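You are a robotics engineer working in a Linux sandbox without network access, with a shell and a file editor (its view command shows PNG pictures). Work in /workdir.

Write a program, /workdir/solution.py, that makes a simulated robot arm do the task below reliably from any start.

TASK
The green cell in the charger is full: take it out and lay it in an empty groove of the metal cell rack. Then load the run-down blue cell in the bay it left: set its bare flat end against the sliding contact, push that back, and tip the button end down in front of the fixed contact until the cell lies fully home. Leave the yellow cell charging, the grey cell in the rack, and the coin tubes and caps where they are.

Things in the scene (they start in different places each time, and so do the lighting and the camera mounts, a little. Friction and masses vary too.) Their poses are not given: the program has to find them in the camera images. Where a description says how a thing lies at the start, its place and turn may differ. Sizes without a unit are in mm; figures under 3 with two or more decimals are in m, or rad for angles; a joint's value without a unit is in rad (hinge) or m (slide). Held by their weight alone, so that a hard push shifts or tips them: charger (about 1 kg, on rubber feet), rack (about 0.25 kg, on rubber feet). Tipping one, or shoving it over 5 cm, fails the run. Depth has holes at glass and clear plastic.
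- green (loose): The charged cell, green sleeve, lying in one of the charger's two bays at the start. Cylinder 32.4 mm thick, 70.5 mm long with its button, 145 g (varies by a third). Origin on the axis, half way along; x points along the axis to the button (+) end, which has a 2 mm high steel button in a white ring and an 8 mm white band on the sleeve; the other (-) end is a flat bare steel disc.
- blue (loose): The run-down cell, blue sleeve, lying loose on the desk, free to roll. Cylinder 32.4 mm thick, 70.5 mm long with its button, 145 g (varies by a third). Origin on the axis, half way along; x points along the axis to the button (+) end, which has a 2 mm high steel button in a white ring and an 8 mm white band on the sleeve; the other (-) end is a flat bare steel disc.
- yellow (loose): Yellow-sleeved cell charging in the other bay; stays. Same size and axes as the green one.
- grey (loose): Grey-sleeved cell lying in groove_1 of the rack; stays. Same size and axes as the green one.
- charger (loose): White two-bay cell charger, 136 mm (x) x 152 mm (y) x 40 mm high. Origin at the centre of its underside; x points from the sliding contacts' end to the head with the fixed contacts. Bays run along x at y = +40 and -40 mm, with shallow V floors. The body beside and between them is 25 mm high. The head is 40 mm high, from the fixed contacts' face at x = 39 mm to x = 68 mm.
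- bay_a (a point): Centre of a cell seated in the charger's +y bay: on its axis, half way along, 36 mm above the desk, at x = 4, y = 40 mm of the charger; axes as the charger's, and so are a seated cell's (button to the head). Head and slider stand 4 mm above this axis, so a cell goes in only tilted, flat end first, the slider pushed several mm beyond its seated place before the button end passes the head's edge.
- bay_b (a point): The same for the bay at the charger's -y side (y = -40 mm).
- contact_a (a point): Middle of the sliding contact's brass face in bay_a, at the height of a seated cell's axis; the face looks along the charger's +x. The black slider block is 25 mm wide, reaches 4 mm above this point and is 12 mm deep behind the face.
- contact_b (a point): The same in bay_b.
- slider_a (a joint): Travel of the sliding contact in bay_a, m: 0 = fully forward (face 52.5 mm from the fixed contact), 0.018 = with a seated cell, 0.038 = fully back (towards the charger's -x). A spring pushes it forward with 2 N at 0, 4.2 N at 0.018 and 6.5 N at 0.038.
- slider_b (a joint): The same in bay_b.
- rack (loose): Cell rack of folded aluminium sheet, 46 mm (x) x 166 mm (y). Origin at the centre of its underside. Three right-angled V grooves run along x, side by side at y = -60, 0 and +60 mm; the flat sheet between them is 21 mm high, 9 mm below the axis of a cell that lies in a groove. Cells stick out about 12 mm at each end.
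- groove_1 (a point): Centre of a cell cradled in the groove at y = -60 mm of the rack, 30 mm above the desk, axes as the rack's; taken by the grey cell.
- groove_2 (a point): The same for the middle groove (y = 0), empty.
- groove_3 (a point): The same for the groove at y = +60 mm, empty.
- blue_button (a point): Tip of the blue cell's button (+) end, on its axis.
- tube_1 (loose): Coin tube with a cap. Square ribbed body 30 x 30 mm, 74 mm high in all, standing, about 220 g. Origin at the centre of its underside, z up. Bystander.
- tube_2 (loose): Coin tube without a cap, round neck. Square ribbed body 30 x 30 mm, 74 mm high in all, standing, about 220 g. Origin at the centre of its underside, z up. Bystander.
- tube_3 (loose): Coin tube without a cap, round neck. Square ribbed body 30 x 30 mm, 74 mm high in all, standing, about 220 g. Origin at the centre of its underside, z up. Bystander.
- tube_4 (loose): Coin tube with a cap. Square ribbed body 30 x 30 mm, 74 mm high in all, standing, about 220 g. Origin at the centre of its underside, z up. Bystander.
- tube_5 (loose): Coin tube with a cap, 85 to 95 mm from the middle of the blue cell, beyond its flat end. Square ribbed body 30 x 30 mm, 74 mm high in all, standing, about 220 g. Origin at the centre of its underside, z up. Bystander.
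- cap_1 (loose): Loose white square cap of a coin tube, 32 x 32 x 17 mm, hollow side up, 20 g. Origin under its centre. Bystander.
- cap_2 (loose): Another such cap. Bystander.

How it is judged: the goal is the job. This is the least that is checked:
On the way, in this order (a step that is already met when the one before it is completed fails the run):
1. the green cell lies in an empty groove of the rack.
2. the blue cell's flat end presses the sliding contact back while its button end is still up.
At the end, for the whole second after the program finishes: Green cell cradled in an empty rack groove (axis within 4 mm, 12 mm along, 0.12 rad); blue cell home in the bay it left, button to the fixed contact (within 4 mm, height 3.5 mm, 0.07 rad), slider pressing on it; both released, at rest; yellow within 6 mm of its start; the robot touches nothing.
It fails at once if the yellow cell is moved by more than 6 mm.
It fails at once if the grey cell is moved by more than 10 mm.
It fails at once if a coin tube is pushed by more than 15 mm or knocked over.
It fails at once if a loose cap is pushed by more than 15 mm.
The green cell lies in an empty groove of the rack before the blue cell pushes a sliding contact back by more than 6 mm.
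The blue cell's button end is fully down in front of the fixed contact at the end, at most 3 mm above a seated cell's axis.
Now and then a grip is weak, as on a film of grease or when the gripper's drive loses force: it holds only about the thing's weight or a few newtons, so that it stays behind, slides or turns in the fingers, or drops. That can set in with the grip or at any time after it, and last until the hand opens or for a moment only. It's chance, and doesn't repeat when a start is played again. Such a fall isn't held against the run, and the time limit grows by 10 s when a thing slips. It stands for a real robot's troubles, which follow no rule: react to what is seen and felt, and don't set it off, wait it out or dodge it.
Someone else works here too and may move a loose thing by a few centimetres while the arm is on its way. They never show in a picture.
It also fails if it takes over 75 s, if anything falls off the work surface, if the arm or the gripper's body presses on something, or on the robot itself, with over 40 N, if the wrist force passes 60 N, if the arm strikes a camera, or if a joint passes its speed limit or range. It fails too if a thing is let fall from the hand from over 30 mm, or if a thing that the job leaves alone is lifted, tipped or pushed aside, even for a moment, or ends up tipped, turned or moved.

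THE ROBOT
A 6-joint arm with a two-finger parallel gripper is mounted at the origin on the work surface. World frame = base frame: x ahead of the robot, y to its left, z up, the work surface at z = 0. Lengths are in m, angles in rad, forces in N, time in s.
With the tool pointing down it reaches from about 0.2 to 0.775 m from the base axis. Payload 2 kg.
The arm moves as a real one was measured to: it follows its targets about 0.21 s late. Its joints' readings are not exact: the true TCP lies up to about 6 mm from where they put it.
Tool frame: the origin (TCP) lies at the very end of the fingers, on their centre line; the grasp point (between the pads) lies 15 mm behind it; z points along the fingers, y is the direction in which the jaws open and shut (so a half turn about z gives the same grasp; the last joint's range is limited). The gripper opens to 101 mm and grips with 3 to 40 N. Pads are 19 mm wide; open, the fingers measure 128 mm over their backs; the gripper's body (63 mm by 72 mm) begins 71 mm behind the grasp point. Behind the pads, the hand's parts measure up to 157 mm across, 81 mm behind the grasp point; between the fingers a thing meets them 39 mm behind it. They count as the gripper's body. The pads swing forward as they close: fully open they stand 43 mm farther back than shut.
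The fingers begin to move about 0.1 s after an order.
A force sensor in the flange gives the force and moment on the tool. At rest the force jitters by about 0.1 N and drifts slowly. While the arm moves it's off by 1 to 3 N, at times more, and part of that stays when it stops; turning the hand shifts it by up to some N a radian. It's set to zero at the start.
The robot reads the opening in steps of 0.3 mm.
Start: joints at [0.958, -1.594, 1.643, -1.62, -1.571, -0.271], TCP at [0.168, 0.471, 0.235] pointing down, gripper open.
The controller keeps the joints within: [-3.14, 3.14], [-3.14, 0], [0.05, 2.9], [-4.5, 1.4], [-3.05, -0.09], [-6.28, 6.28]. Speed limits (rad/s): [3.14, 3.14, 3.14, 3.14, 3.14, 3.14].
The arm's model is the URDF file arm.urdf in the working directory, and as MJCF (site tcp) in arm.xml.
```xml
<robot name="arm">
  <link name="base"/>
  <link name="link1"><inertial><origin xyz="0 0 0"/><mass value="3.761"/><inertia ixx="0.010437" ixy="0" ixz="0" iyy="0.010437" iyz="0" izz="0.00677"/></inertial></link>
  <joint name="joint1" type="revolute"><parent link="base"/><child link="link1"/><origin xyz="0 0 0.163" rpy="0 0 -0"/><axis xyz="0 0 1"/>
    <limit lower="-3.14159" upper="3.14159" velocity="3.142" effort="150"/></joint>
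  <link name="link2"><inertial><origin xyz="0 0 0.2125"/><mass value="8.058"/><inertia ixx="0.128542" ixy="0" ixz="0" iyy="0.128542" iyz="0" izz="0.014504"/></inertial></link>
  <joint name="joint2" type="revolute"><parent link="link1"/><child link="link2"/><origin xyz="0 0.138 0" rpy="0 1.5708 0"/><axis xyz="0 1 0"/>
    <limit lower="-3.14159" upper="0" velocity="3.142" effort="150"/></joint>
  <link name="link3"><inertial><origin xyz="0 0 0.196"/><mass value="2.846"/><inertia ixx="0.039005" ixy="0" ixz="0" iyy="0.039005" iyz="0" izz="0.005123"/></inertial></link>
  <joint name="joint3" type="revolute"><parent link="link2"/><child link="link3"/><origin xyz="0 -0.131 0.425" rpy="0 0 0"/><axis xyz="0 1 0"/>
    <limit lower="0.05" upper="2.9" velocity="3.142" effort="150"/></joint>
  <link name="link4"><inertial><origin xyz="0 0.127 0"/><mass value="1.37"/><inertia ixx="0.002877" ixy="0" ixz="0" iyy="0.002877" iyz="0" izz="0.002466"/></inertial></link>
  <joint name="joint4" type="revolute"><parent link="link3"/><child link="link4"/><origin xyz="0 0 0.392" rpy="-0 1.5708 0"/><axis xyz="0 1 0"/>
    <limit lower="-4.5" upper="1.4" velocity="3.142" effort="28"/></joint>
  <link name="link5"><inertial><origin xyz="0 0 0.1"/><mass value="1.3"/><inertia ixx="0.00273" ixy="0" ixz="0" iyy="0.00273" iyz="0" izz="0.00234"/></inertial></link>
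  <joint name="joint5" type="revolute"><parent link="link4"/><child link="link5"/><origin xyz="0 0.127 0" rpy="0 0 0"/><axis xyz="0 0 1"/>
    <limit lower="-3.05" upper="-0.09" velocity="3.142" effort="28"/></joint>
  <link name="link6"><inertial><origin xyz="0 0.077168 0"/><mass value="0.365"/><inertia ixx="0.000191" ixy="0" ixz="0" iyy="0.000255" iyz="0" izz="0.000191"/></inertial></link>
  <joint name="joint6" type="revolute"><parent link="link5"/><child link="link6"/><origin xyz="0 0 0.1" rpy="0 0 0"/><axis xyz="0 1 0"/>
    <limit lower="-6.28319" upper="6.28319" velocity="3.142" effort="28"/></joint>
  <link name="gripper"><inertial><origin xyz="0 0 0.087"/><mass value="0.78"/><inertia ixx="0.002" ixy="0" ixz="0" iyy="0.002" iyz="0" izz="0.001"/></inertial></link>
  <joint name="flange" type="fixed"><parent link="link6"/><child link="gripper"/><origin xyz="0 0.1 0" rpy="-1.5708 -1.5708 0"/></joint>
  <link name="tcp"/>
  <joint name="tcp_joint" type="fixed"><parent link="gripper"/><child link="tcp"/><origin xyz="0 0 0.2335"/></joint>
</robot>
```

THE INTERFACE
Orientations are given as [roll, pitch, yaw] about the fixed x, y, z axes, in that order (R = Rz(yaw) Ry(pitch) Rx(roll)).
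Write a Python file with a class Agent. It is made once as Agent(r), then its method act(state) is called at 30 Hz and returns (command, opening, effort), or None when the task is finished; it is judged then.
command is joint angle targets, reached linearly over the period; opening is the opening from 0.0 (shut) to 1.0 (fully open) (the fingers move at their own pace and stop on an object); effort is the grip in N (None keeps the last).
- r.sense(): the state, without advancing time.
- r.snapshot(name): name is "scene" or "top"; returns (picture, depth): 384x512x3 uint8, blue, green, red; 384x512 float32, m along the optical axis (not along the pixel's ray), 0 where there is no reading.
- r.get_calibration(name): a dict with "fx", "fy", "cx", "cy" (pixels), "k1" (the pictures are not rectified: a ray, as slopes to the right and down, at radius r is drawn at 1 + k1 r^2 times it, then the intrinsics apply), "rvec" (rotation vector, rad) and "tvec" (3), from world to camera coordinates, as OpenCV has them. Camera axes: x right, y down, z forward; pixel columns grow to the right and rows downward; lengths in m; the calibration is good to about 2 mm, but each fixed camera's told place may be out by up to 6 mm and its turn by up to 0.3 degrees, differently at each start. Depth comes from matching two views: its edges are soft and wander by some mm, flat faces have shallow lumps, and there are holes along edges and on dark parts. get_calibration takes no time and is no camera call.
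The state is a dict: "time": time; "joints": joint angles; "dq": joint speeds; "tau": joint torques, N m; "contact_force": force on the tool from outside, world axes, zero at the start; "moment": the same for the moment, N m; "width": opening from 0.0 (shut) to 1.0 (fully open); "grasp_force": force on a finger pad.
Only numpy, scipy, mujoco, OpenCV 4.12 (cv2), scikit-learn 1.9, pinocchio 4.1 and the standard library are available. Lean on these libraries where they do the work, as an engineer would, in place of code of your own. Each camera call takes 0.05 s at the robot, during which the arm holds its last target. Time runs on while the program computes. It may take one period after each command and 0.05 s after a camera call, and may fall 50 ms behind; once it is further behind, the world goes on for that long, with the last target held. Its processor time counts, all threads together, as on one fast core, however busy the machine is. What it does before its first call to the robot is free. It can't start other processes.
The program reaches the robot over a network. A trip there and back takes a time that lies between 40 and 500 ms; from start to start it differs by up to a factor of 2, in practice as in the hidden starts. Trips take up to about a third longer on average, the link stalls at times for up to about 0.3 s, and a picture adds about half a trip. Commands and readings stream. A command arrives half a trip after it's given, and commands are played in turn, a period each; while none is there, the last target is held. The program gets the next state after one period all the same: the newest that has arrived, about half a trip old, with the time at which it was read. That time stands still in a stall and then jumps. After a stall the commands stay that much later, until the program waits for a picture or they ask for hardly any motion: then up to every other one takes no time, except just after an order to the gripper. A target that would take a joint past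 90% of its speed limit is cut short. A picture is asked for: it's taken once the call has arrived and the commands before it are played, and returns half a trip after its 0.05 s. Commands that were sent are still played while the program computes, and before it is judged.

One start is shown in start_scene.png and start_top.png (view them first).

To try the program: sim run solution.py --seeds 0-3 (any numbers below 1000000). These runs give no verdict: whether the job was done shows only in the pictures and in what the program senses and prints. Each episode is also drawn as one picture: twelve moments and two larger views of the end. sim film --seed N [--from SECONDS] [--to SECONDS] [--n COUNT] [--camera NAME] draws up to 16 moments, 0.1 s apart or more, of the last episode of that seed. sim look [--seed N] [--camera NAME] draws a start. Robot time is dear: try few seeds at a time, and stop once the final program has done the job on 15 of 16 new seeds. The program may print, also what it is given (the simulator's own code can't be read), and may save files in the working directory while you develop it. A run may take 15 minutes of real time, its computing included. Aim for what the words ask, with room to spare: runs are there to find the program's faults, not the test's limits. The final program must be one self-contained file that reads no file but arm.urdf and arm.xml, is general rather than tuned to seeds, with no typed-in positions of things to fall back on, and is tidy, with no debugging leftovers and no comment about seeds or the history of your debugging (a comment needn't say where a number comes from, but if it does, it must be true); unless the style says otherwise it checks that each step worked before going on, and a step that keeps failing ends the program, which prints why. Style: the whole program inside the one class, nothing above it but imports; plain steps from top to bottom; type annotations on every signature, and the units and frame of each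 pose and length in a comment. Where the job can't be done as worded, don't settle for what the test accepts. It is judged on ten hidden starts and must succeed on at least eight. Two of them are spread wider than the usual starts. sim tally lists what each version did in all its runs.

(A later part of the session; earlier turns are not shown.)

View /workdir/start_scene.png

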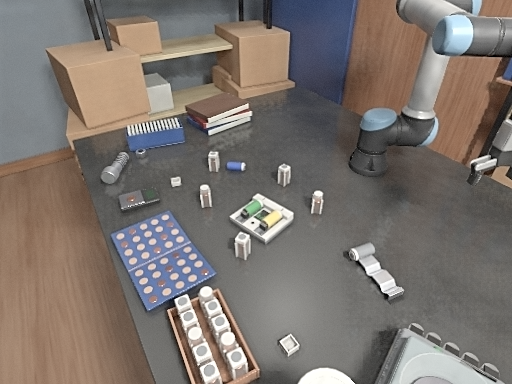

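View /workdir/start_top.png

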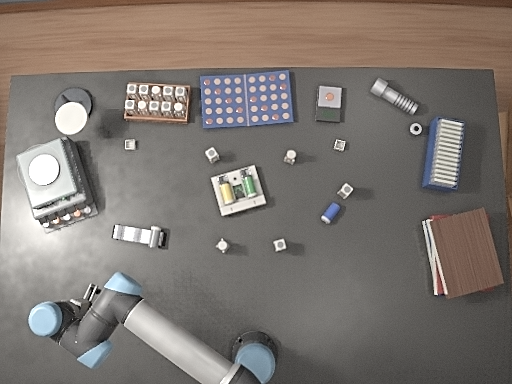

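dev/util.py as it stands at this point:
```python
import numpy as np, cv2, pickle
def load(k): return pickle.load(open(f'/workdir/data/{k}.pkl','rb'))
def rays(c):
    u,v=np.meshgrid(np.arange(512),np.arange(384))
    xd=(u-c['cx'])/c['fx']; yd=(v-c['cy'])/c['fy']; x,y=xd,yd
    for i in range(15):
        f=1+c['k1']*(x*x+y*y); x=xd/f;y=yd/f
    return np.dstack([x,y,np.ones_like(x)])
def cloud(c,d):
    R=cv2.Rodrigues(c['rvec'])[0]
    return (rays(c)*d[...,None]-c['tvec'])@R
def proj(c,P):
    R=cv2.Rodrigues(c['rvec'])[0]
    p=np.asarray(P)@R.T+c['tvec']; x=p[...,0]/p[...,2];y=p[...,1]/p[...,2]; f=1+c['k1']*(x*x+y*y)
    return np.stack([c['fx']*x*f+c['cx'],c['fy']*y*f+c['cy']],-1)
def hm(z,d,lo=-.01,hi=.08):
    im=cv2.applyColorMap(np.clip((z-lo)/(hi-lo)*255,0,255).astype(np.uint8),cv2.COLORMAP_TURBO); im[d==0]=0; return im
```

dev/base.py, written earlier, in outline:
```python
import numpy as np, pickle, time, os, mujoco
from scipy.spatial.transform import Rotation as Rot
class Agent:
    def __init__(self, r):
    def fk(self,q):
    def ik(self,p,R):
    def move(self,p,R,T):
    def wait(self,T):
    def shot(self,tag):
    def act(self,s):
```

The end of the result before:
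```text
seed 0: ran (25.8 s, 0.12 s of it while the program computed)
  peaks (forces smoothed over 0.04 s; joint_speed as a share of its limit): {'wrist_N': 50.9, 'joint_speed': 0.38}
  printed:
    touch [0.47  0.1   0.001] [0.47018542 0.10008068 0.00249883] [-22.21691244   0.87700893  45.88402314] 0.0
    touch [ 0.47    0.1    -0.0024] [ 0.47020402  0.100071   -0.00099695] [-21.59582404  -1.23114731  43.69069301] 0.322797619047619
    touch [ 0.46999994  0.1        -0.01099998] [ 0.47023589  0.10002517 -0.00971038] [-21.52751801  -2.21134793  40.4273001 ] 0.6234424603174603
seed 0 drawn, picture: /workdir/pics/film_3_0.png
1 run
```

```bash
cd /workdir; cat > dev/v2.py <<'E'
import sys; sys.path.insert(0,'dev')
from util import *
from base import *
a=Agent(None); D=load('e1')
rows=[]
for n in('top','scene'):
  row=[]
  for sh in D['shots'][1:5]:
    p,R=a.fk(sh['s']['joints']); uv=proj(D['cal'][n],p); im=sh['im'][n][0]
    c=proj(D['cal'][n],p-.04*R[:,2]); x0,y0=int(c[0])-37,int(c[1])-37
    t=cv2.resize(im[y0:y0+75,x0:x0+75],None,fx=6,fy=6,interpolation=cv2.INTER_CUBIC)
    cv2.circle(t,tuple(((uv-[x0,y0]+.5)*6).astype(int)),3,(0,0,255),-1); row.append(t)
  rows.append(np.hstack(row))
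cv2.imwrite('pics/a.png',np.vstack(rows))
L=D['log']
for i,(s,q,o,e) in enumerate(L):
    if 13<s['time']<16.2 or (s['time']>23.6 and i%3==0): print(f"{s['time']:.3f} cmd {a.fk(q)[0][2]*1e3:.2f} z {a.fk(s['joints'])[0][2]*1e3:.2f}",s['contact_force'].round(1),round(s['width'],3),round(s['grasp_force'],1),o)
E
python dev/v2.py
```

View /workdir/pics/a.png

View /workdir/pics/film_3_0.png

```text
13.033 cmd 4.60 z 6.60 [  7.6 -11.3   0.5] -0.0 0.0 0
13.058 cmd 4.40 z 6.44 [  7.7 -11.3   0.3] -0.0 0.0 0
13.108 cmd 4.20 z 6.15 [  7.7 -10.9   0.3] -0.0 0.0 0
13.133 cmd 4.00 z 6.00 [  7.4 -11.1   0.9] -0.0 0.0 0
13.175 cmd 3.80 z 5.75 [  7.4 -11.1   0.5] -0.0 0.0 0
13.200 cmd 3.60 z 5.60 [  7.5 -11.1   0.8] -0.0 0.0 0
13.225 cmd 3.40 z 5.44 [  7.2 -11.6   0.5] -0.0 0.0 0
13.275 cmd 3.20 z 5.15 [  7.3 -11.4  -0.2] -0.0 0.0 0
13.308 cmd 3.00 z 4.94 [  7.3 -11.5   0.2] -0.0 0.0 0
13.342 cmd 2.80 z 4.74 [  6.9 -11.3   0.5] -0.0 0.0 0
13.367 cmd 2.60 z 4.60 [  6.9 -11.3   0.5] -0.0 0.0 0
13.408 cmd 2.40 z 4.35 [  6.8 -11.5   0.3] -0.0 0.0 0
13.442 cmd 2.20 z 4.14 [  6.4 -10.8   0.4] -0.0 0.0 0
13.475 cmd 2.00 z 3.95 [  6.4 -11.2   0.4] -0.0 0.0 0
13.508 cmd 1.80 z 3.75 [  6.7 -10.9   0.5] -0.0 0.0 0
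13.542 cmd 1.60 z 3.55 [  6.6 -10.9   0.4] -0.0 0.0 0
13.575 cmd 1.40 z 3.34 [  7.  -11.3   0.1] -0.0 0.0 0
13.600 cmd 1.20 z 3.19 [  6.8 -11.3   0.3] -0.0 0.0 0
13.642 cmd 1.00 z 2.96 [  7.  -11.7  -0.1] -0.0 0.0 0
13.675 cmd 1.00 z 2.80 [  4.1 -10.8   7.6] 0.0 3.6 0
13.700 cmd 1.00 z 2.75 [  2.  -11.   12.1] 0.0 6.0 0
13.733 cmd 1.00 z 2.71 [ -0.4 -10.8  17.5] 0.0 8.5 0
13.775 cmd 1.00 z 2.63 [ -3.7 -10.8  23.7] 0.0 11.7 0
13.808 cmd 1.00 z 2.61 [ -6.5 -10.7  28.8] 0.0 14.3 0
13.842 cmd 1.00 z 2.57 [ -8.3 -10.7  33.3] 0.0 16.6 0
13.867 cmd 1.00 z 2.56 [ -9.8 -10.6  36.3] 0.0 17.9 0
13.908 cmd 1.00 z 2.53 [-11.4 -10.5  39.7] 0.0 19.5 0
13.942 cmd 1.00 z 2.52 [-12.6 -10.5  41.3] 0.0 20.5 0
13.975 cmd 1.00 z 2.50 [-13.4 -10.5  42.9] 0.0 21.1 0
14.008 cmd 1.00 z 2.49 [-13.8 -10.4  43.7] 0.0 21.6 0
14.042 cmd 1.00 z 2.49 [-14.1 -10.2  44.3] 0.0 22.0 0
14.067 cmd 1.00 z 2.50 [-14.3 -10.4  44.7] 0.0 22.2 0
14.092 cmd 1.00 z 2.48 [-14.4 -10.5  44.8] 0.0 22.3 0
14.142 cmd 1.00 z 2.49 [-14.5 -10.5  45.1] 0.0 22.6 0
14.167 cmd 1.00 z 2.48 [-14.8 -10.2  45.8] 0.0 22.6 0
14.208 cmd 1.00 z 2.48 [-14.8 -10.5  46.2] 0.0 22.7 0
14.233 cmd 1.00 z 2.50 [-14.9 -10.6  46.2] 0.0 22.8 0
14.275 cmd 1.03 z 2.50 [-14.9 -10.5  46.1] 0.0 22.8 0
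14.625 cmd 1.21 z 2.50 [-15.  -10.7  46. ] 0.0 22.9 0
14.675 cmd 1.64 z 2.50 [-15.  -10.5  46.1] 0.0 22.9 0
14.708 cmd 2.34 z 2.50 [-14.9 -10.5  46.2] 0.0 22.9 0
14.742 cmd 3.31 z 2.49 [-15.  -10.5  45.9] 0.0 22.9 0
14.767 cmd 4.49 z 2.48 [-14.8 -10.4  46.1] 0.0 22.9 0
14.792 cmd 5.81 z 2.50 [-14.8 -10.6  45.4] 0.0 22.5 0
14.833 cmd 7.19 z 2.53 [-13.6 -10.6  42. ] 0.0 20.9 0
14.875 cmd 8.51 z 2.56 [ -9.8 -10.8  33.8] 0.0 16.8 0
14.900 cmd 9.69 z 2.63 [ -6.4 -11.2  25.9] 0.0 12.8 0
14.942 cmd 10.66 z 2.80 [  1.8 -11.8   8.2] 0.0 4.0 0
14.975 cmd 11.36 z 3.02 [  7.  -11.   -0.3] 0.0 0.0 0
15.008 cmd 11.79 z 3.52 [  6.6 -11.3  -0.2] -0.0 0.0 0
15.042 cmd 11.97 z 4.28 [  6.5 -11.3  -0.3] -0.0 0.0 0
15.067 cmd 12.00 z 4.94 [  6.8 -11.1   0. ] -0.0 0.0 0
15.108 cmd 12.00 z 6.19 [  6.9 -10.9  -0.1] -0.0 0.0 0.32
15.142 cmd 12.00 z 7.19 [  6.2 -10.9  -0.5] -0.0 0.0 0.32
15.175 cmd 12.00 z 8.12 [  6.9 -11.1  -0. ] -0.0 0.0 0.32
15.208 cmd 12.00 z 8.97 [  6.9 -11.6  -0.1] -0.0 0.0 0.32
15.242 cmd 12.00 z 9.68 [  7.6 -10.9  -0.4] -0.0 0.0 0.32
15.275 cmd 12.00 z 10.27 [  7.4 -11.4  -0.5] -0.0 0.0 0.32
15.308 cmd 12.00 z 10.71 [  7.1 -11.4  -0.6] 0.013 0.0 0.32
15.325 cmd 12.00 z 10.88 [  7.1 -11.3  -0.6] 0.028 0.0 0.32
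15.375 cmd 12.00 z 11.29 [  7.4 -11.6  -0.7] 0.092 0.0 0.32
15.400 cmd 12.00 z 11.45 [  7.1 -11.4  -0.6] 0.123 0.0 0.32
15.433 cmd 12.00 z 11.60 [  7.1 -11.3  -0.7] 0.165 0.0 0.32
15.475 cmd 12.00 z 11.73 [  7.  -11.5  -0.9] 0.218 0.0 0.32
15.508 cmd 12.00 z 11.80 [  6.9 -11.6  -0.8] 0.26 0.0 0.32
15.533 cmd 12.00 z 11.85 [  6.9 -11.5  -0.7] 0.291 0.0 0.32
15.575 cmd 12.00 z 11.89 [  7.  -11.7  -0.3] 0.32 0.0 0.32
15.608 cmd 11.98 z 11.91 [  6.9 -11.6  -0.9] 0.32 0.0 0.32
15.633 cmd 11.88 z 11.95 [  7.4 -11.4  -0.9] 0.32 0.0 0.32
15.675 cmd 11.65 z 11.96 [  7.5 -11.6  -0.6] 0.32 0.0 0.32
15.708 cmd 11.27 z 11.96 [  7.4 -11.2  -0.6] 0.32 0.0 0.32
15.742 cmd 10.74 z 11.98 [  7.4 -11.5  -0.8] 0.32 0.0 0.32
15.775 cmd 10.10 z 11.98 [  7.2 -11.4  -1.1] 0.32 0.0 0.32
15.817 cmd 9.37 z 11.97 [  7.2 -11.5  -0.6] 0.32 0.0 0.32
15.842 cmd 8.63 z 11.96 [  7.3 -11.2  -1. ] 0.32 0.0 0.32
15.875 cmd 7.90 z 11.89 [  7.2 -11.4  -0.4] 0.32 0.0 0.32
15.892 cmd 7.26 z 11.84 [  7.4 -11.4  -0.7] 0.32 0.0 0.32
15.942 cmd 6.73 z 11.57 [  7.3 -10.8  -0.7] 0.32 0.0 0.32
15.967 cmd 6.35 z 11.36 [  7.4 -10.9  -0.7] 0.32 0.0 0.32
16.000 cmd 6.12 z 10.99 [  7.3 -11.   -0.1] 0.32 0.0 0.32
16.042 cmd 6.02 z 10.42 [  7.5 -11.6  -0.2] 0.32 0.0 0.32
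16.075 cmd 6.00 z 9.88 [  7.3 -11.1   0.1] 0.32 0.0 0.32
16.108 cmd 6.00 z 9.33 [  7.1 -11.1  -0.1] 0.32 0.0 0.32
16.142 cmd 6.00 z 8.77 [  7.4 -11.   -0.1] 0.32 0.0 0.32
16.158 cmd 6.00 z 8.48 [  7.1 -10.9  -0.3] 0.32 0.0 0.32
23.667 cmd 50.00 z 50.00 [  7.2 -11.2  -0.7] -0.0 0.0 0
23.775 cmd 50.00 z 49.98 [  7.3 -11.1  -0.4] -0.0 0.0 0
23.875 cmd 50.00 z 50.00 [  7.3 -11.1   0.4] -0.0 0.0 0
23.975 cmd 50.00 z 49.98 [  7.1 -11.3  -0.5] -0.0 0.0 0
24.058 cmd 50.00 z 50.02 [  7.3 -11.3  -0.6] -0.0 0.0 0
24.058 cmd 50.00 z 50.02 [  7.3 -11.3  -0.6] -0.0 0.0 0
24.058 cmd 50.00 z 50.02 [  7.3 -11.3  -0.6] -0.0 0.0 0
```

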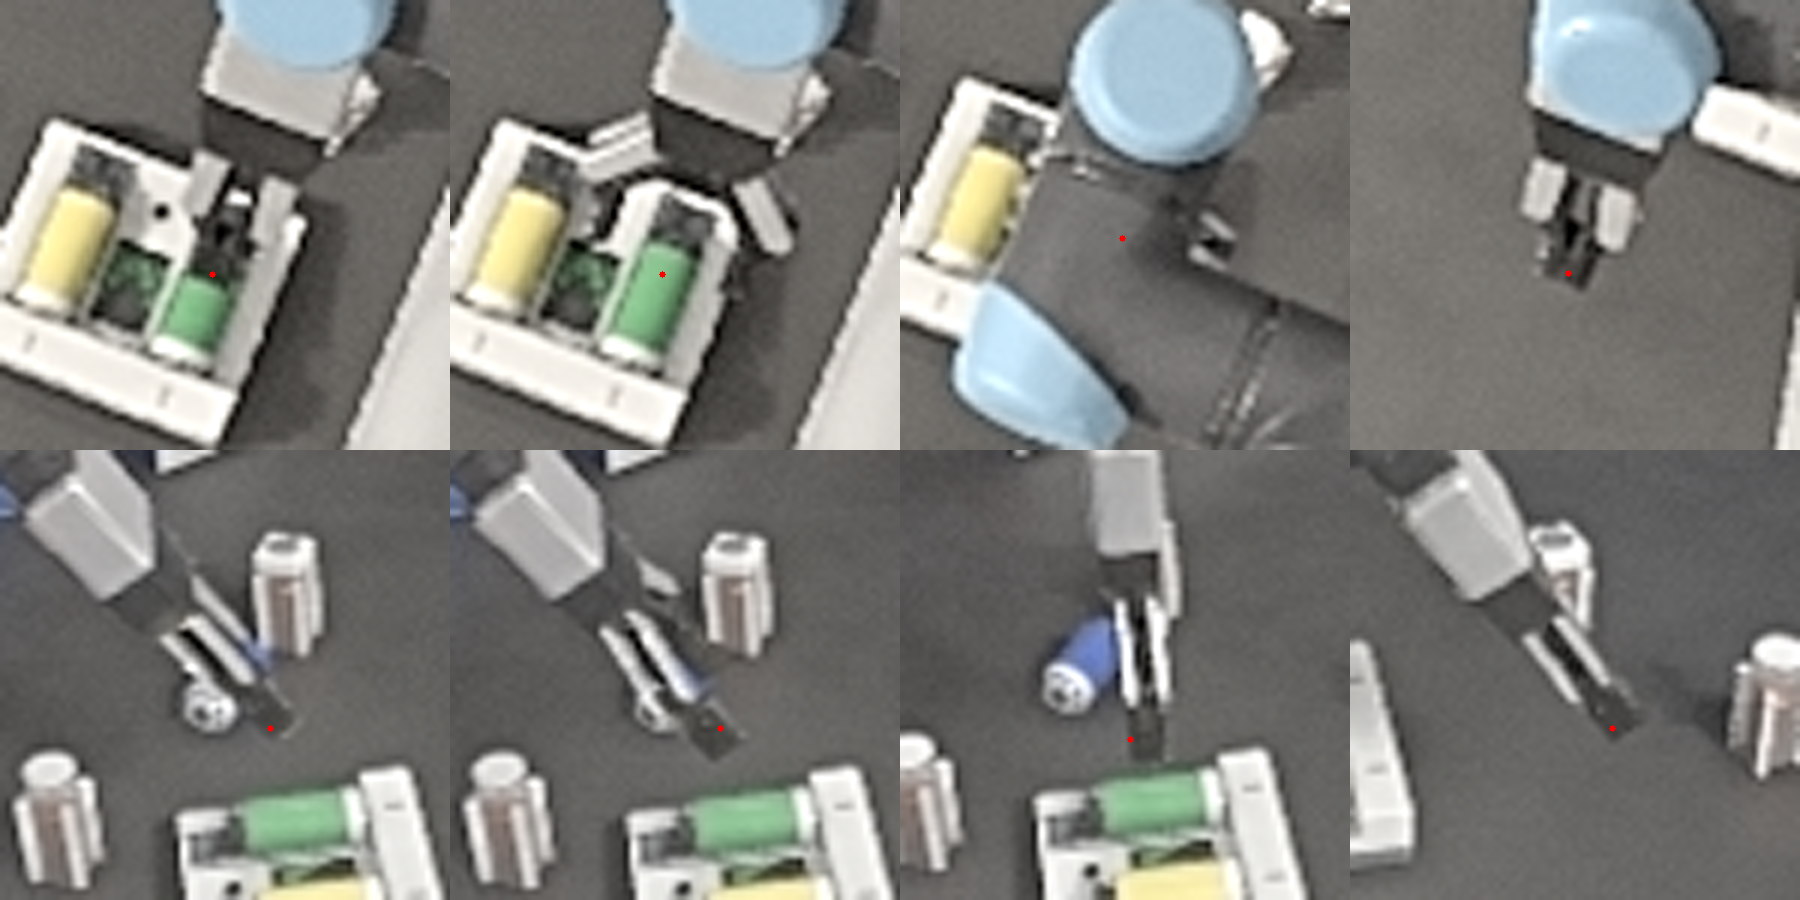

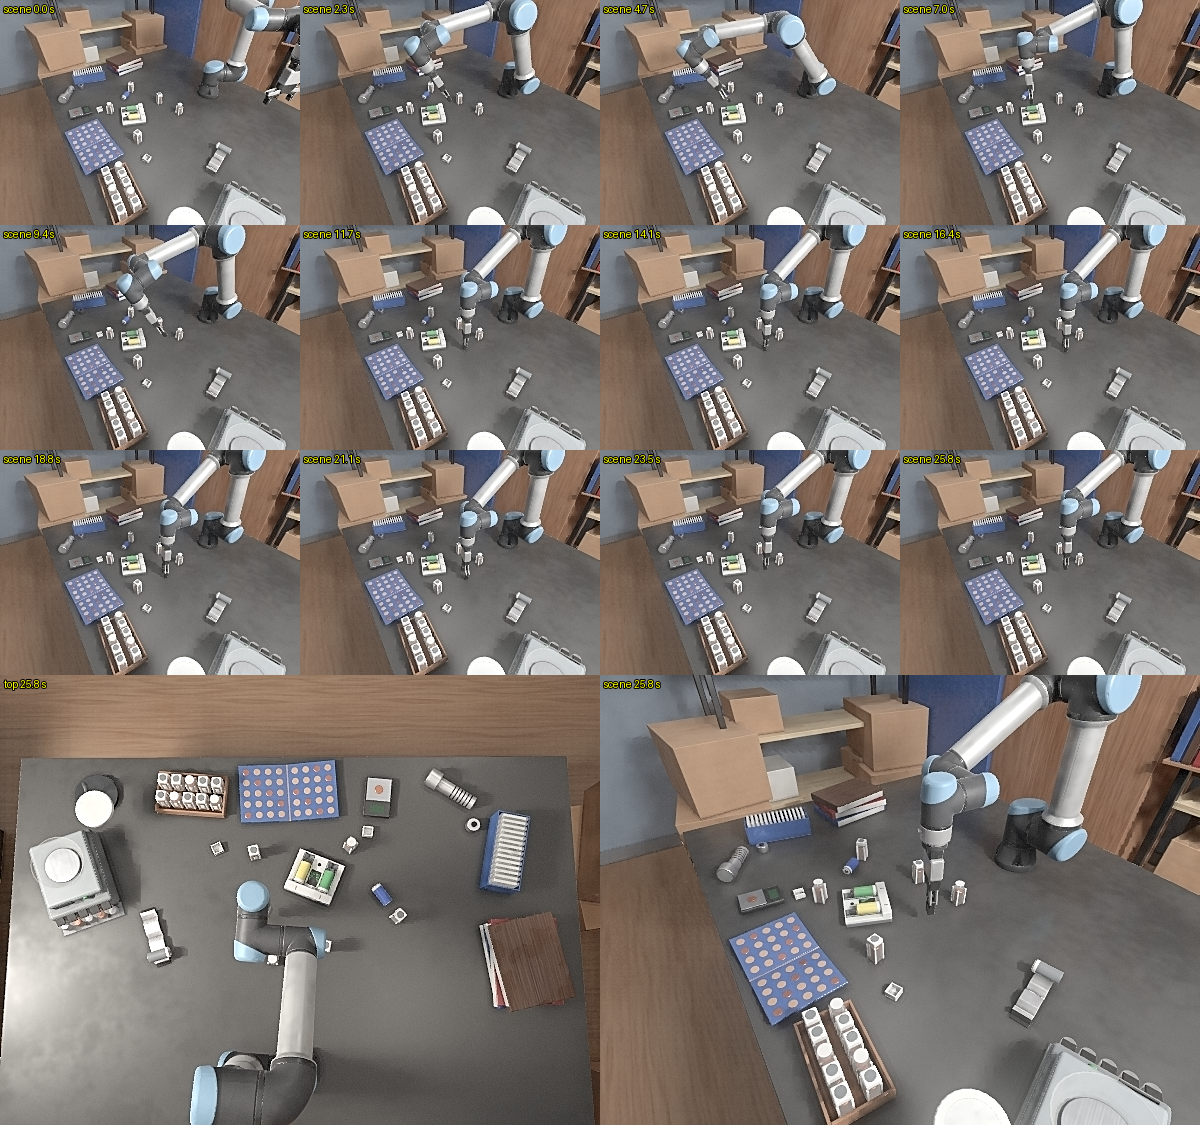

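```bash
cd /workdir; cat dev/base.py > dev/e2.py; cat >> dev/e2.py <<'E'
    name='e2'
    def run(self):
        self.shot('start'); self.open=0
        yaw=np.arctan2(.45,.62); p=[.6,.41,.33]
        R0=self.hand(yaw,-.62)
        for i,a in enumerate((-90,0,90,180)):
            R=R0@Rot.from_euler('z',a,degrees=True).as_matrix()
            yield from self.move(p,R,2.2 if i==0 else 1.3); yield from self.wait(.6); self.shot(f'{a} shut')
            if i<2:
                for o in ((.32,.62) if i==1 else (.32,)):
                    self.open=o; yield from self.wait(.8); self.shot(f'{a} {o}')
                self.open=0
E
sim run dev/e2.py --seeds 0; cat > dev/v3.py <<'E'
import sys; sys.path.insert(0,'dev')
from util import *
from base import *
a=Agent(None); D=load('e2'); c=D['cal']['scene']; o=-cv2.Rodrigues(c['rvec'])[0].T@c['tvec']
row=[]
for sh in D['shots'][1:]:
    p,R=a.fk(sh['s']['joints']); v=R.T@(o-p); k=np.argmax(abs(v[:2])); print(sh['tag'],v)
    S=4; zz,ww=np.meshgrid(np.arange(-180,15,1/S),np.arange(-55,55,1/S),indexing='ij')
    P=p+(zz[...,None]*R[:,2]+ww[...,None]*R[:,1-k])/1e3
    uv=proj(c,P).astype(np.float32); t=cv2.remap(sh['im']['scene'][0],uv[...,0],uv[...,1],cv2.INTER_CUBIC)
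    for z in range(-180,15,10): cv2.line(t,(0,(z+180)*S),(12,(z+180)*S),(0,0,255)); cv2.putText(t,str(z),(14,(z+180)*S+4),0,.35,(0,255,255))
    for w in range(-50,55,10): cv2.line(t,((w+55)*S,770),((w+55)*S,780-(25 if w==0 else 0)),(0,0,255))
    row.append(t)
row.append(row[0]*0)
cv2.imwrite('pics/a.png',np.vstack([np.hstack(row[:4]),np.hstack(row[4:])]))
E
python dev/v3.py
```

View /workdir/pics/a.png

```text
seed 0: ran (14.78 s)
  peaks (forces smoothed over 0.04 s; joint_speed as a share of its limit): {'wrist_N': 0.53, 'joint_speed': 0.67}
seed 0 drawn, picture: /workdir/pics/film_4_0.png
1 run
-90 shut [ 0.00608812  0.57628879 -0.06422629]
-90 0.32 [ 0.00611714  0.57629998 -0.06426473]
0 shut [ 0.57628239 -0.00608798 -0.06421772]
0 0.32 [ 0.57628809 -0.00611823 -0.06423997]
0 0.62 [ 0.5762978  -0.00608072 -0.0642611 ]
90 shut [-0.00610451 -0.57629042 -0.06424125]
180 shut [-0.57628308  0.00607404 -0.06422374]
```

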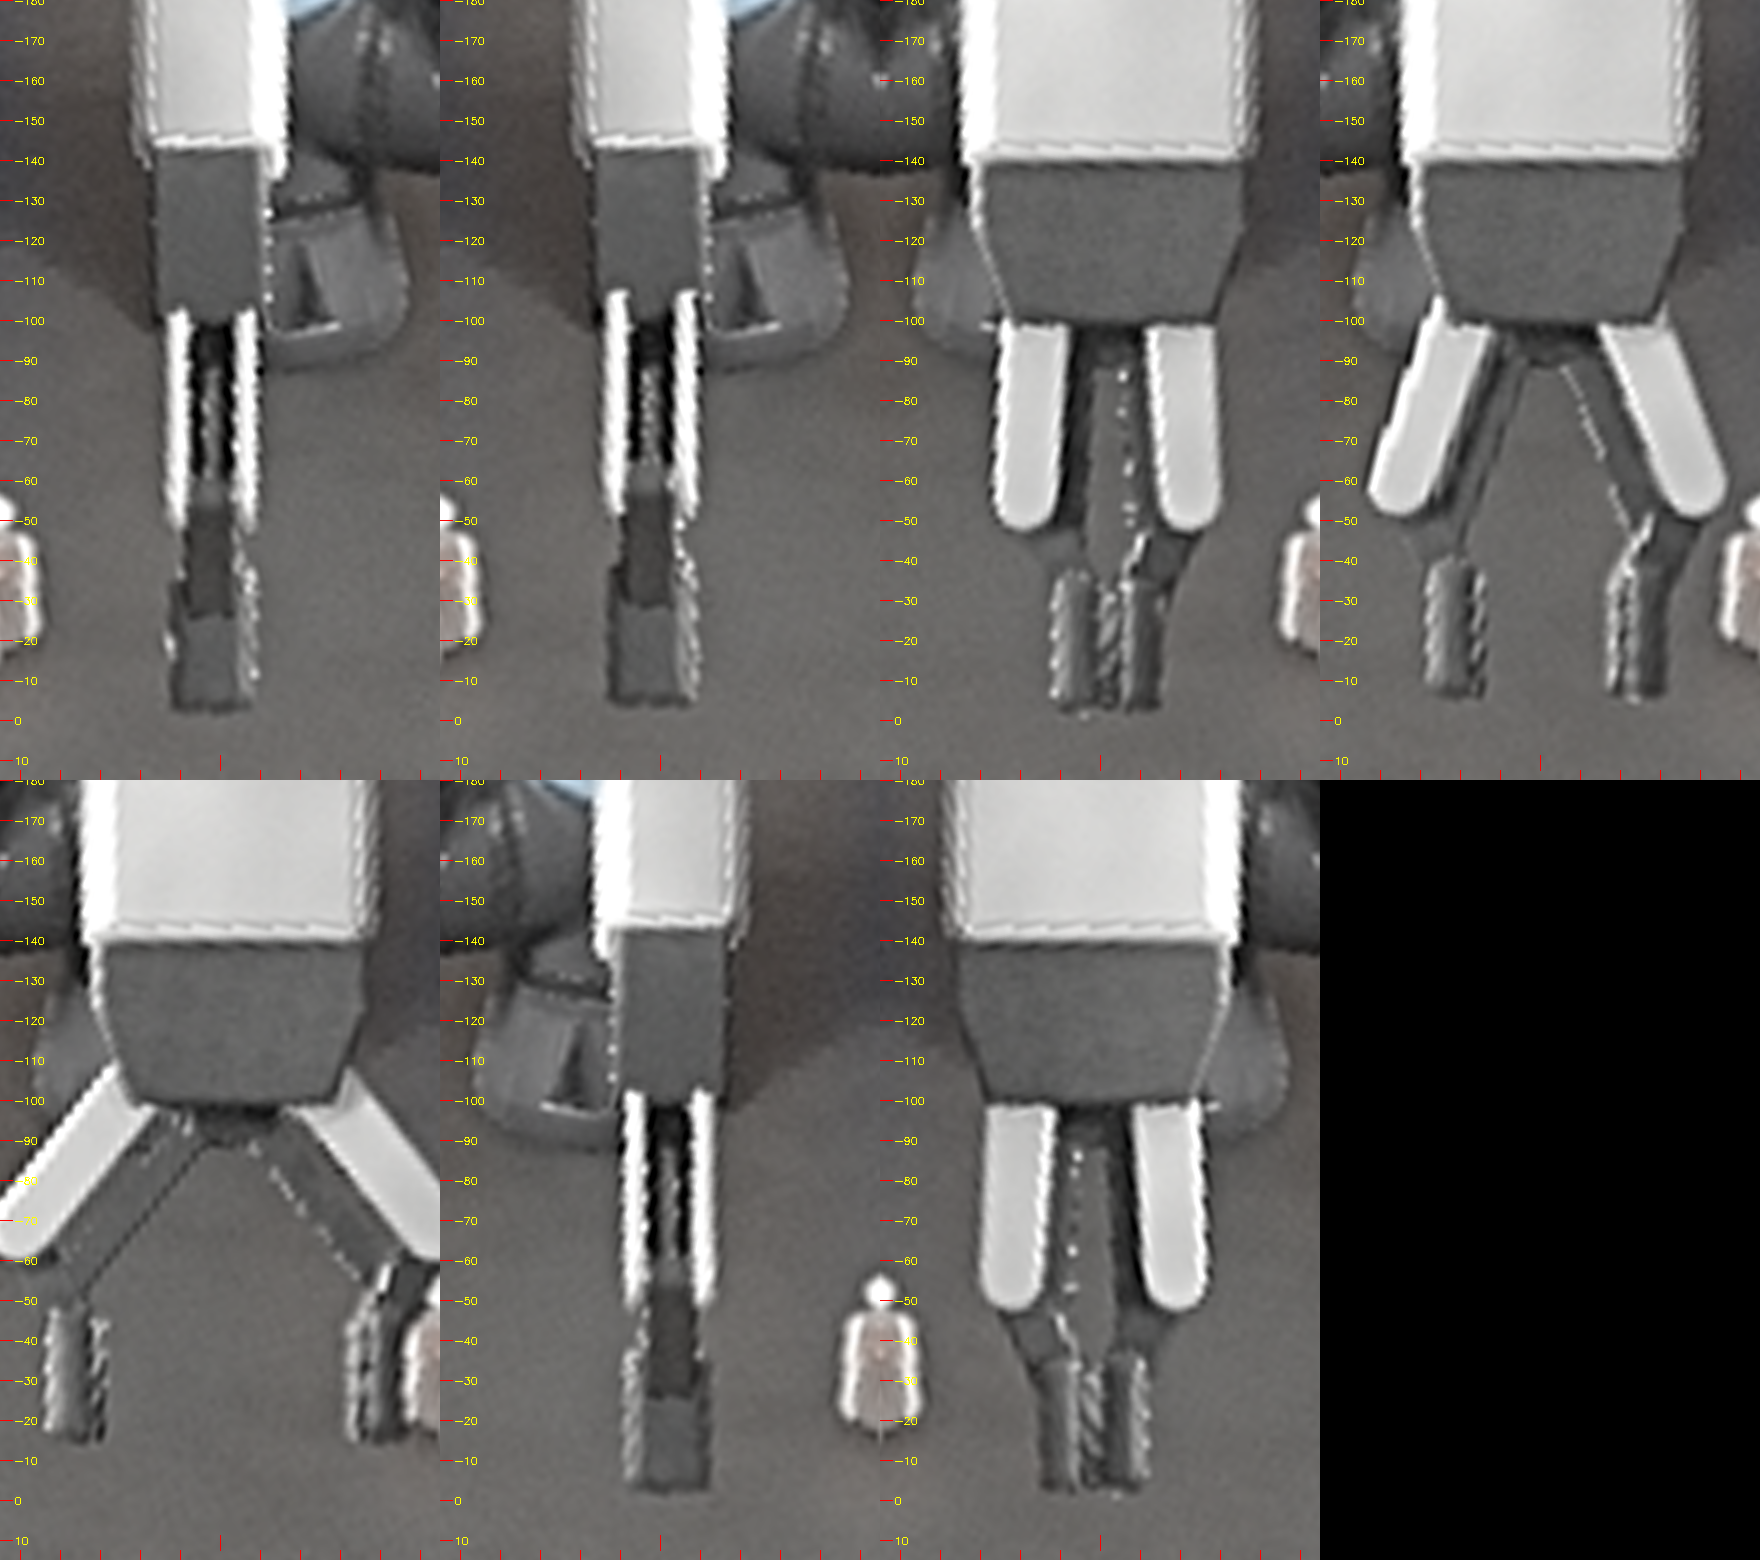

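```bash
cd /workdir; cat > dev/cap.py <<'E'
import numpy as np, pickle, time, os
class Agent:
    def __init__(self, r):
        self.r=r
    def act(self, s):
        r=self.r
        d={'s0':s,'cal':{n:r.get_calibration(n) for n in('scene','top')},'im':{n:[r.snapshot(n)] for n in('scene','top')}}
        k=int(abs(d['cal']['top']['tvec'][0])*1e9)%100000
        pickle.dump(d,open(f'/workdir/data/tmp{k}.pkl','wb'))
        print(k,r.sense()['time'])
        return None
E
sim run dev/cap.py --seeds 3-14 | tee /tmp/o | grep -v peaks; mv data/cap0.pkl data/s1.pkl; mv data/cap1.pkl data/s0.pkl
awk '/^seed/{s=$2; sub(":","",s)} /^    [0-9]/{print "mv data/tmp"$1".pkl data/s"s".pkl"}' /tmp/o | sh; ls data
python - <<'E'
import sys; sys.path.insert(0,'dev')
from util import *
rows=[]
for k in [0,1]+list(range(3,13)):
    D=load(f's{k}'); rows.append(cv2.resize(D['im']['scene'][0][0][120:340,150:450],None,fx=2,fy=2,interpolation=cv2.INTER_CUBIC))
cv2.imwrite('pics/a.png',np.vstack([np.hstack(rows[i*3:i*3+3]) for i in range(4)]))
E
```

View /workdir/pics/a.png

```text
seed 3: ran (1.55 s)
  printed:
    28048 0.2333
seed 4: ran (1.58 s)
  printed:
    75617 0.25
seed 5: ran (1.82 s)
  printed:
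    12847 0.4833
seed 6: ran (1.59 s)
  printed:
    36494 0.2583
seed 7: ran (1.59 s)
  printed:
    96605 0.2583
seed 8: ran (1.6 s)
  printed:
    16423 0.275
seed 9: ran (1.62 s)
  printed:
    44504 0.2833
seed 10: ran (1.62 s)
  printed:
    64057 0.2833
seed 11: ran (1.6 s)
  printed:
    62001 0.2667
seed 12: ran (1.57 s)
  printed:
    70017 0.2417
seed 13: ran (1.67 s)
  printed:
    23773 0.325
seed 14: ran (1.62 s)
  printed:
    86852 0.2833
12 run
e1.pkl
e2.pkl
s0.pkl
s1.pkl
s10.pkl
s11.pkl
s12.pkl
s13.pkl
s14.pkl
s3.pkl
s4.pkl
s5.pkl
s6.pkl
s7.pkl
s8.pkl
s9.pkl
top_10.png
top_11.png
top_12.png
top_13.png
top_14.png
top_15.png
top_16.png
top_17.png
top_18.png
top_19.png
top_20.png
top_21.png
top_22.png
top_3.png
top_4.png
top_5.png
top_6.png
top_7.png
top_8.png
top_9.png
```

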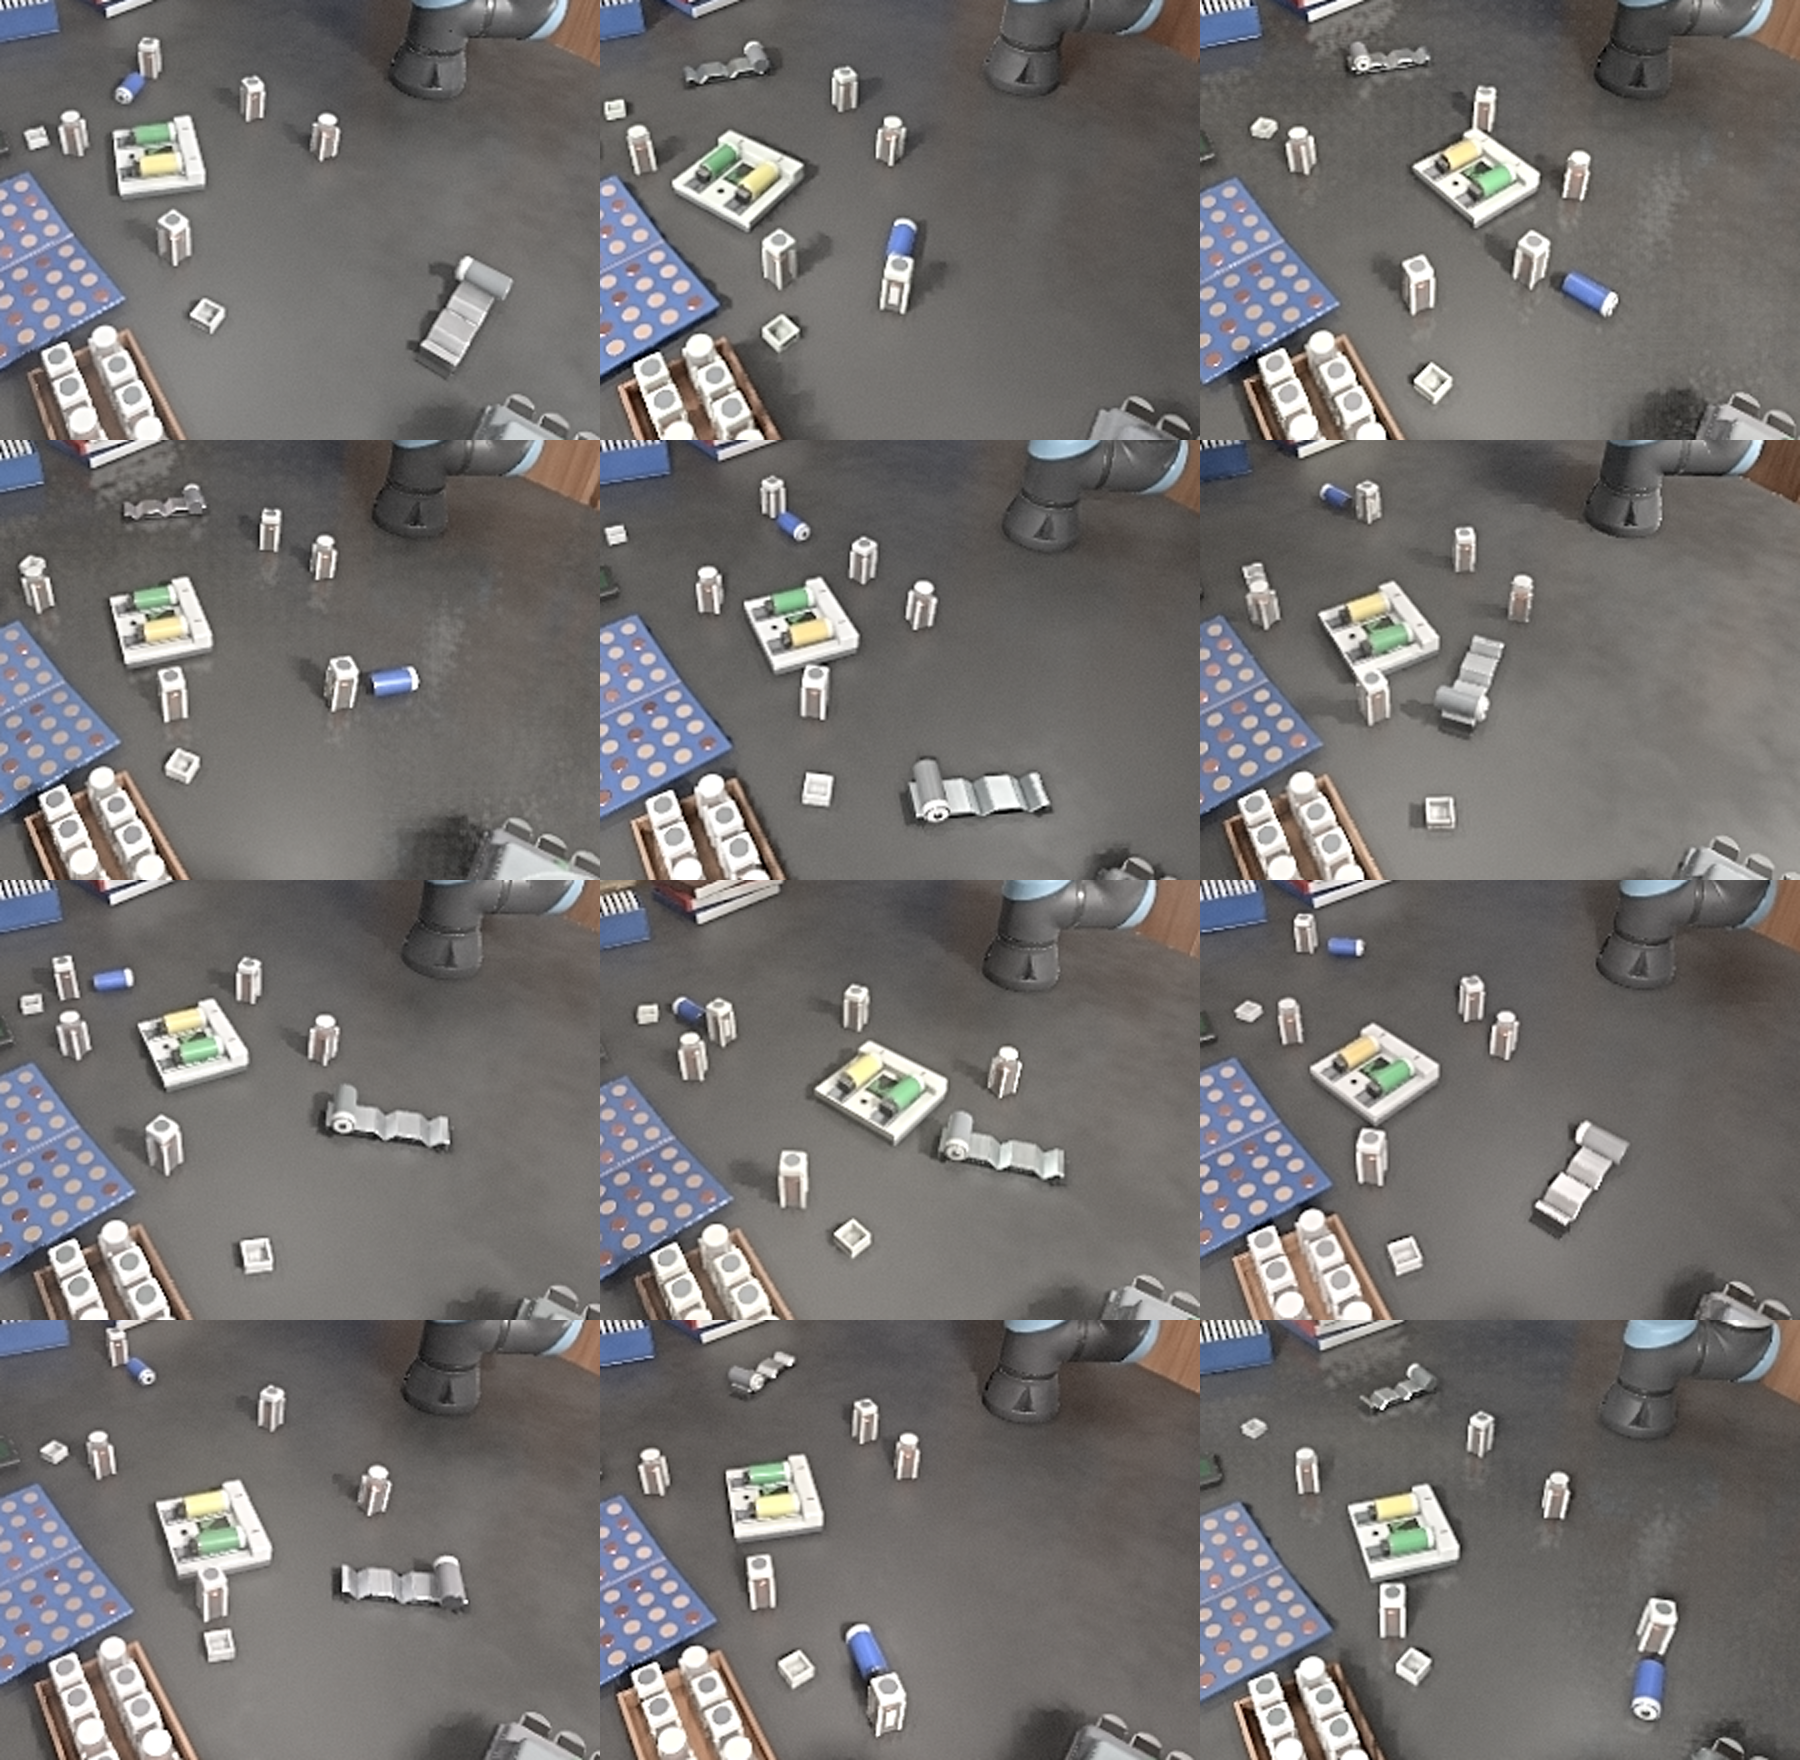

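```bash
cd /workdir; cat > dev/occ.py <<'E'
import sys; sys.path.insert(0,'dev')
from base import *
np.set_printoptions(linewidth=200,suppress=True)
a=Agent(None); q0=np.array([0.958, -1.594, 1.643, -1.62, -1.571, -0.271]); cam=np.array([.28,0,1.72])
def clear(t,az,lean):
    th=np.arctan2(t[1],t[0]); a.q=np.array([th-.27,-1.5,1.9,-1.97,-1.57,-.3])
    p=np.r_[t,.11]; R=a.hand(th+az,lean)
    for _ in a.move(p,R,.4): pass
    pp,_=a.fk(a.q)
    if np.linalg.norm(pp-p)>1e-4 or not .3<a.q[2]<2.8: return -999
    X=a.d.xpos.copy(); M=a.d.xmat.reshape(-1,3,3)
    segs=[(X[2],X[2]+.425*M[2][:,2],.06),(X[3],X[4],.045),(X[4]-.04*M[4][:,1],X[5],.045),(X[5]-.04*M[5][:,2],X[6],.045),(X[6]-.04*M[6][:,1],X[7],.045)]
    best=9
    for A,B,r in segs:
        P=A+np.linspace(0,1,20)[:,None]*(B-A); k=(cam[2]-.02)/(cam[2]-P[:,2]); G=cam[:2]+(P[:,:2]-cam[:2])*k[:,None]
        best=min(best,(np.linalg.norm(G-t,axis=1)-r*k).min())
    return int(best*1e3)
for lean in(.55,):
  print('lean',lean,np.arange(-2.1,.5,.3).round(1))
  for t in([.3,0],[.42,0],[.55,0],[.68,0],[.35,.35],[.5,.35],[.62,.35],[.3,-.35],[.5,-.35],[.65,-.35],[.2,.45],[.2,-.45]):
    print(t,[clear(np.array(t),az,lean) for az in np.arange(-2.1,.5,.3)])
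E
python dev/occ.py
python - <<'E'
import sys; sys.path.insert(0,'dev')
from util import *
import glob
D=load('s5'); a=cv2.resize(D['im']['scene'][0][0][270:325,295:385],None,fx=9,fy=9,interpolation=cv2.INTER_CUBIC)
D=load('s0'); b=cv2.resize(D['im']['scene'][0][0][255:310,345:435],None,fx=9,fy=9,interpolation=cv2.INTER_CUBIC)
D=load('s8'); c=cv2.resize(D['im']['scene'][0][0][198:253,250:340],None,fx=9,fy=9,interpolation=cv2.INTER_CUBIC)
D=load('s4'); d=cv2.resize(D['im']['scene'][0][0][185:240,190:280],None,fx=9,fy=9,interpolation=cv2.INTER_CUBIC)
cv2.imwrite('pics/a.png',np.vstack([np.hstack([a,b]),np.hstack([c,d])]))
E
```

View /workdir/pics/a.png

```text
lean 0.55 [-2.1 -1.8 -1.5 -1.2 -0.9 -0.6 -0.3  0.   0.3]
[0.3, 0] [90, 91, 71, 47, 29, 20, 22, 37, 1]
[0.42, 0] [80, 89, 83, 64, 56, 56, 62, 47, 3]
[0.55, 0] [74, 90, 89, 82, 87, 97, 96, 49, 4]
[0.68, 0] [72, 96, 96, 102, 120, 138, 98, -999, 7]
[0.35, 0.35] [33, 47, 16, 16, 49, 60, 14, -29, -48]
[0.5, 0.35] [39, 60, 38, 47, 80, 84, 40, -5, -51]
[0.62, 0.35] [46, 66, 54, 74, 110, -999, -999, -999, -999]
[0.3, -0.35] [117, 134, 144, 146, 147, 145, 136, 120, 79]
[0.5, -0.35] [105, 127, 141, 148, 157, 163, 148, 102, 59]
[0.65, -0.35] [102, 129, 143, 158, 176, -999, -999, -999, -999]
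[0.2, 0.45] [20, 17, -9, 21, 70, 26, -16, -53, -22]
[0.2, -0.45] [125, 146, 160, 171, 180, 158, 146, 133, 93]
```

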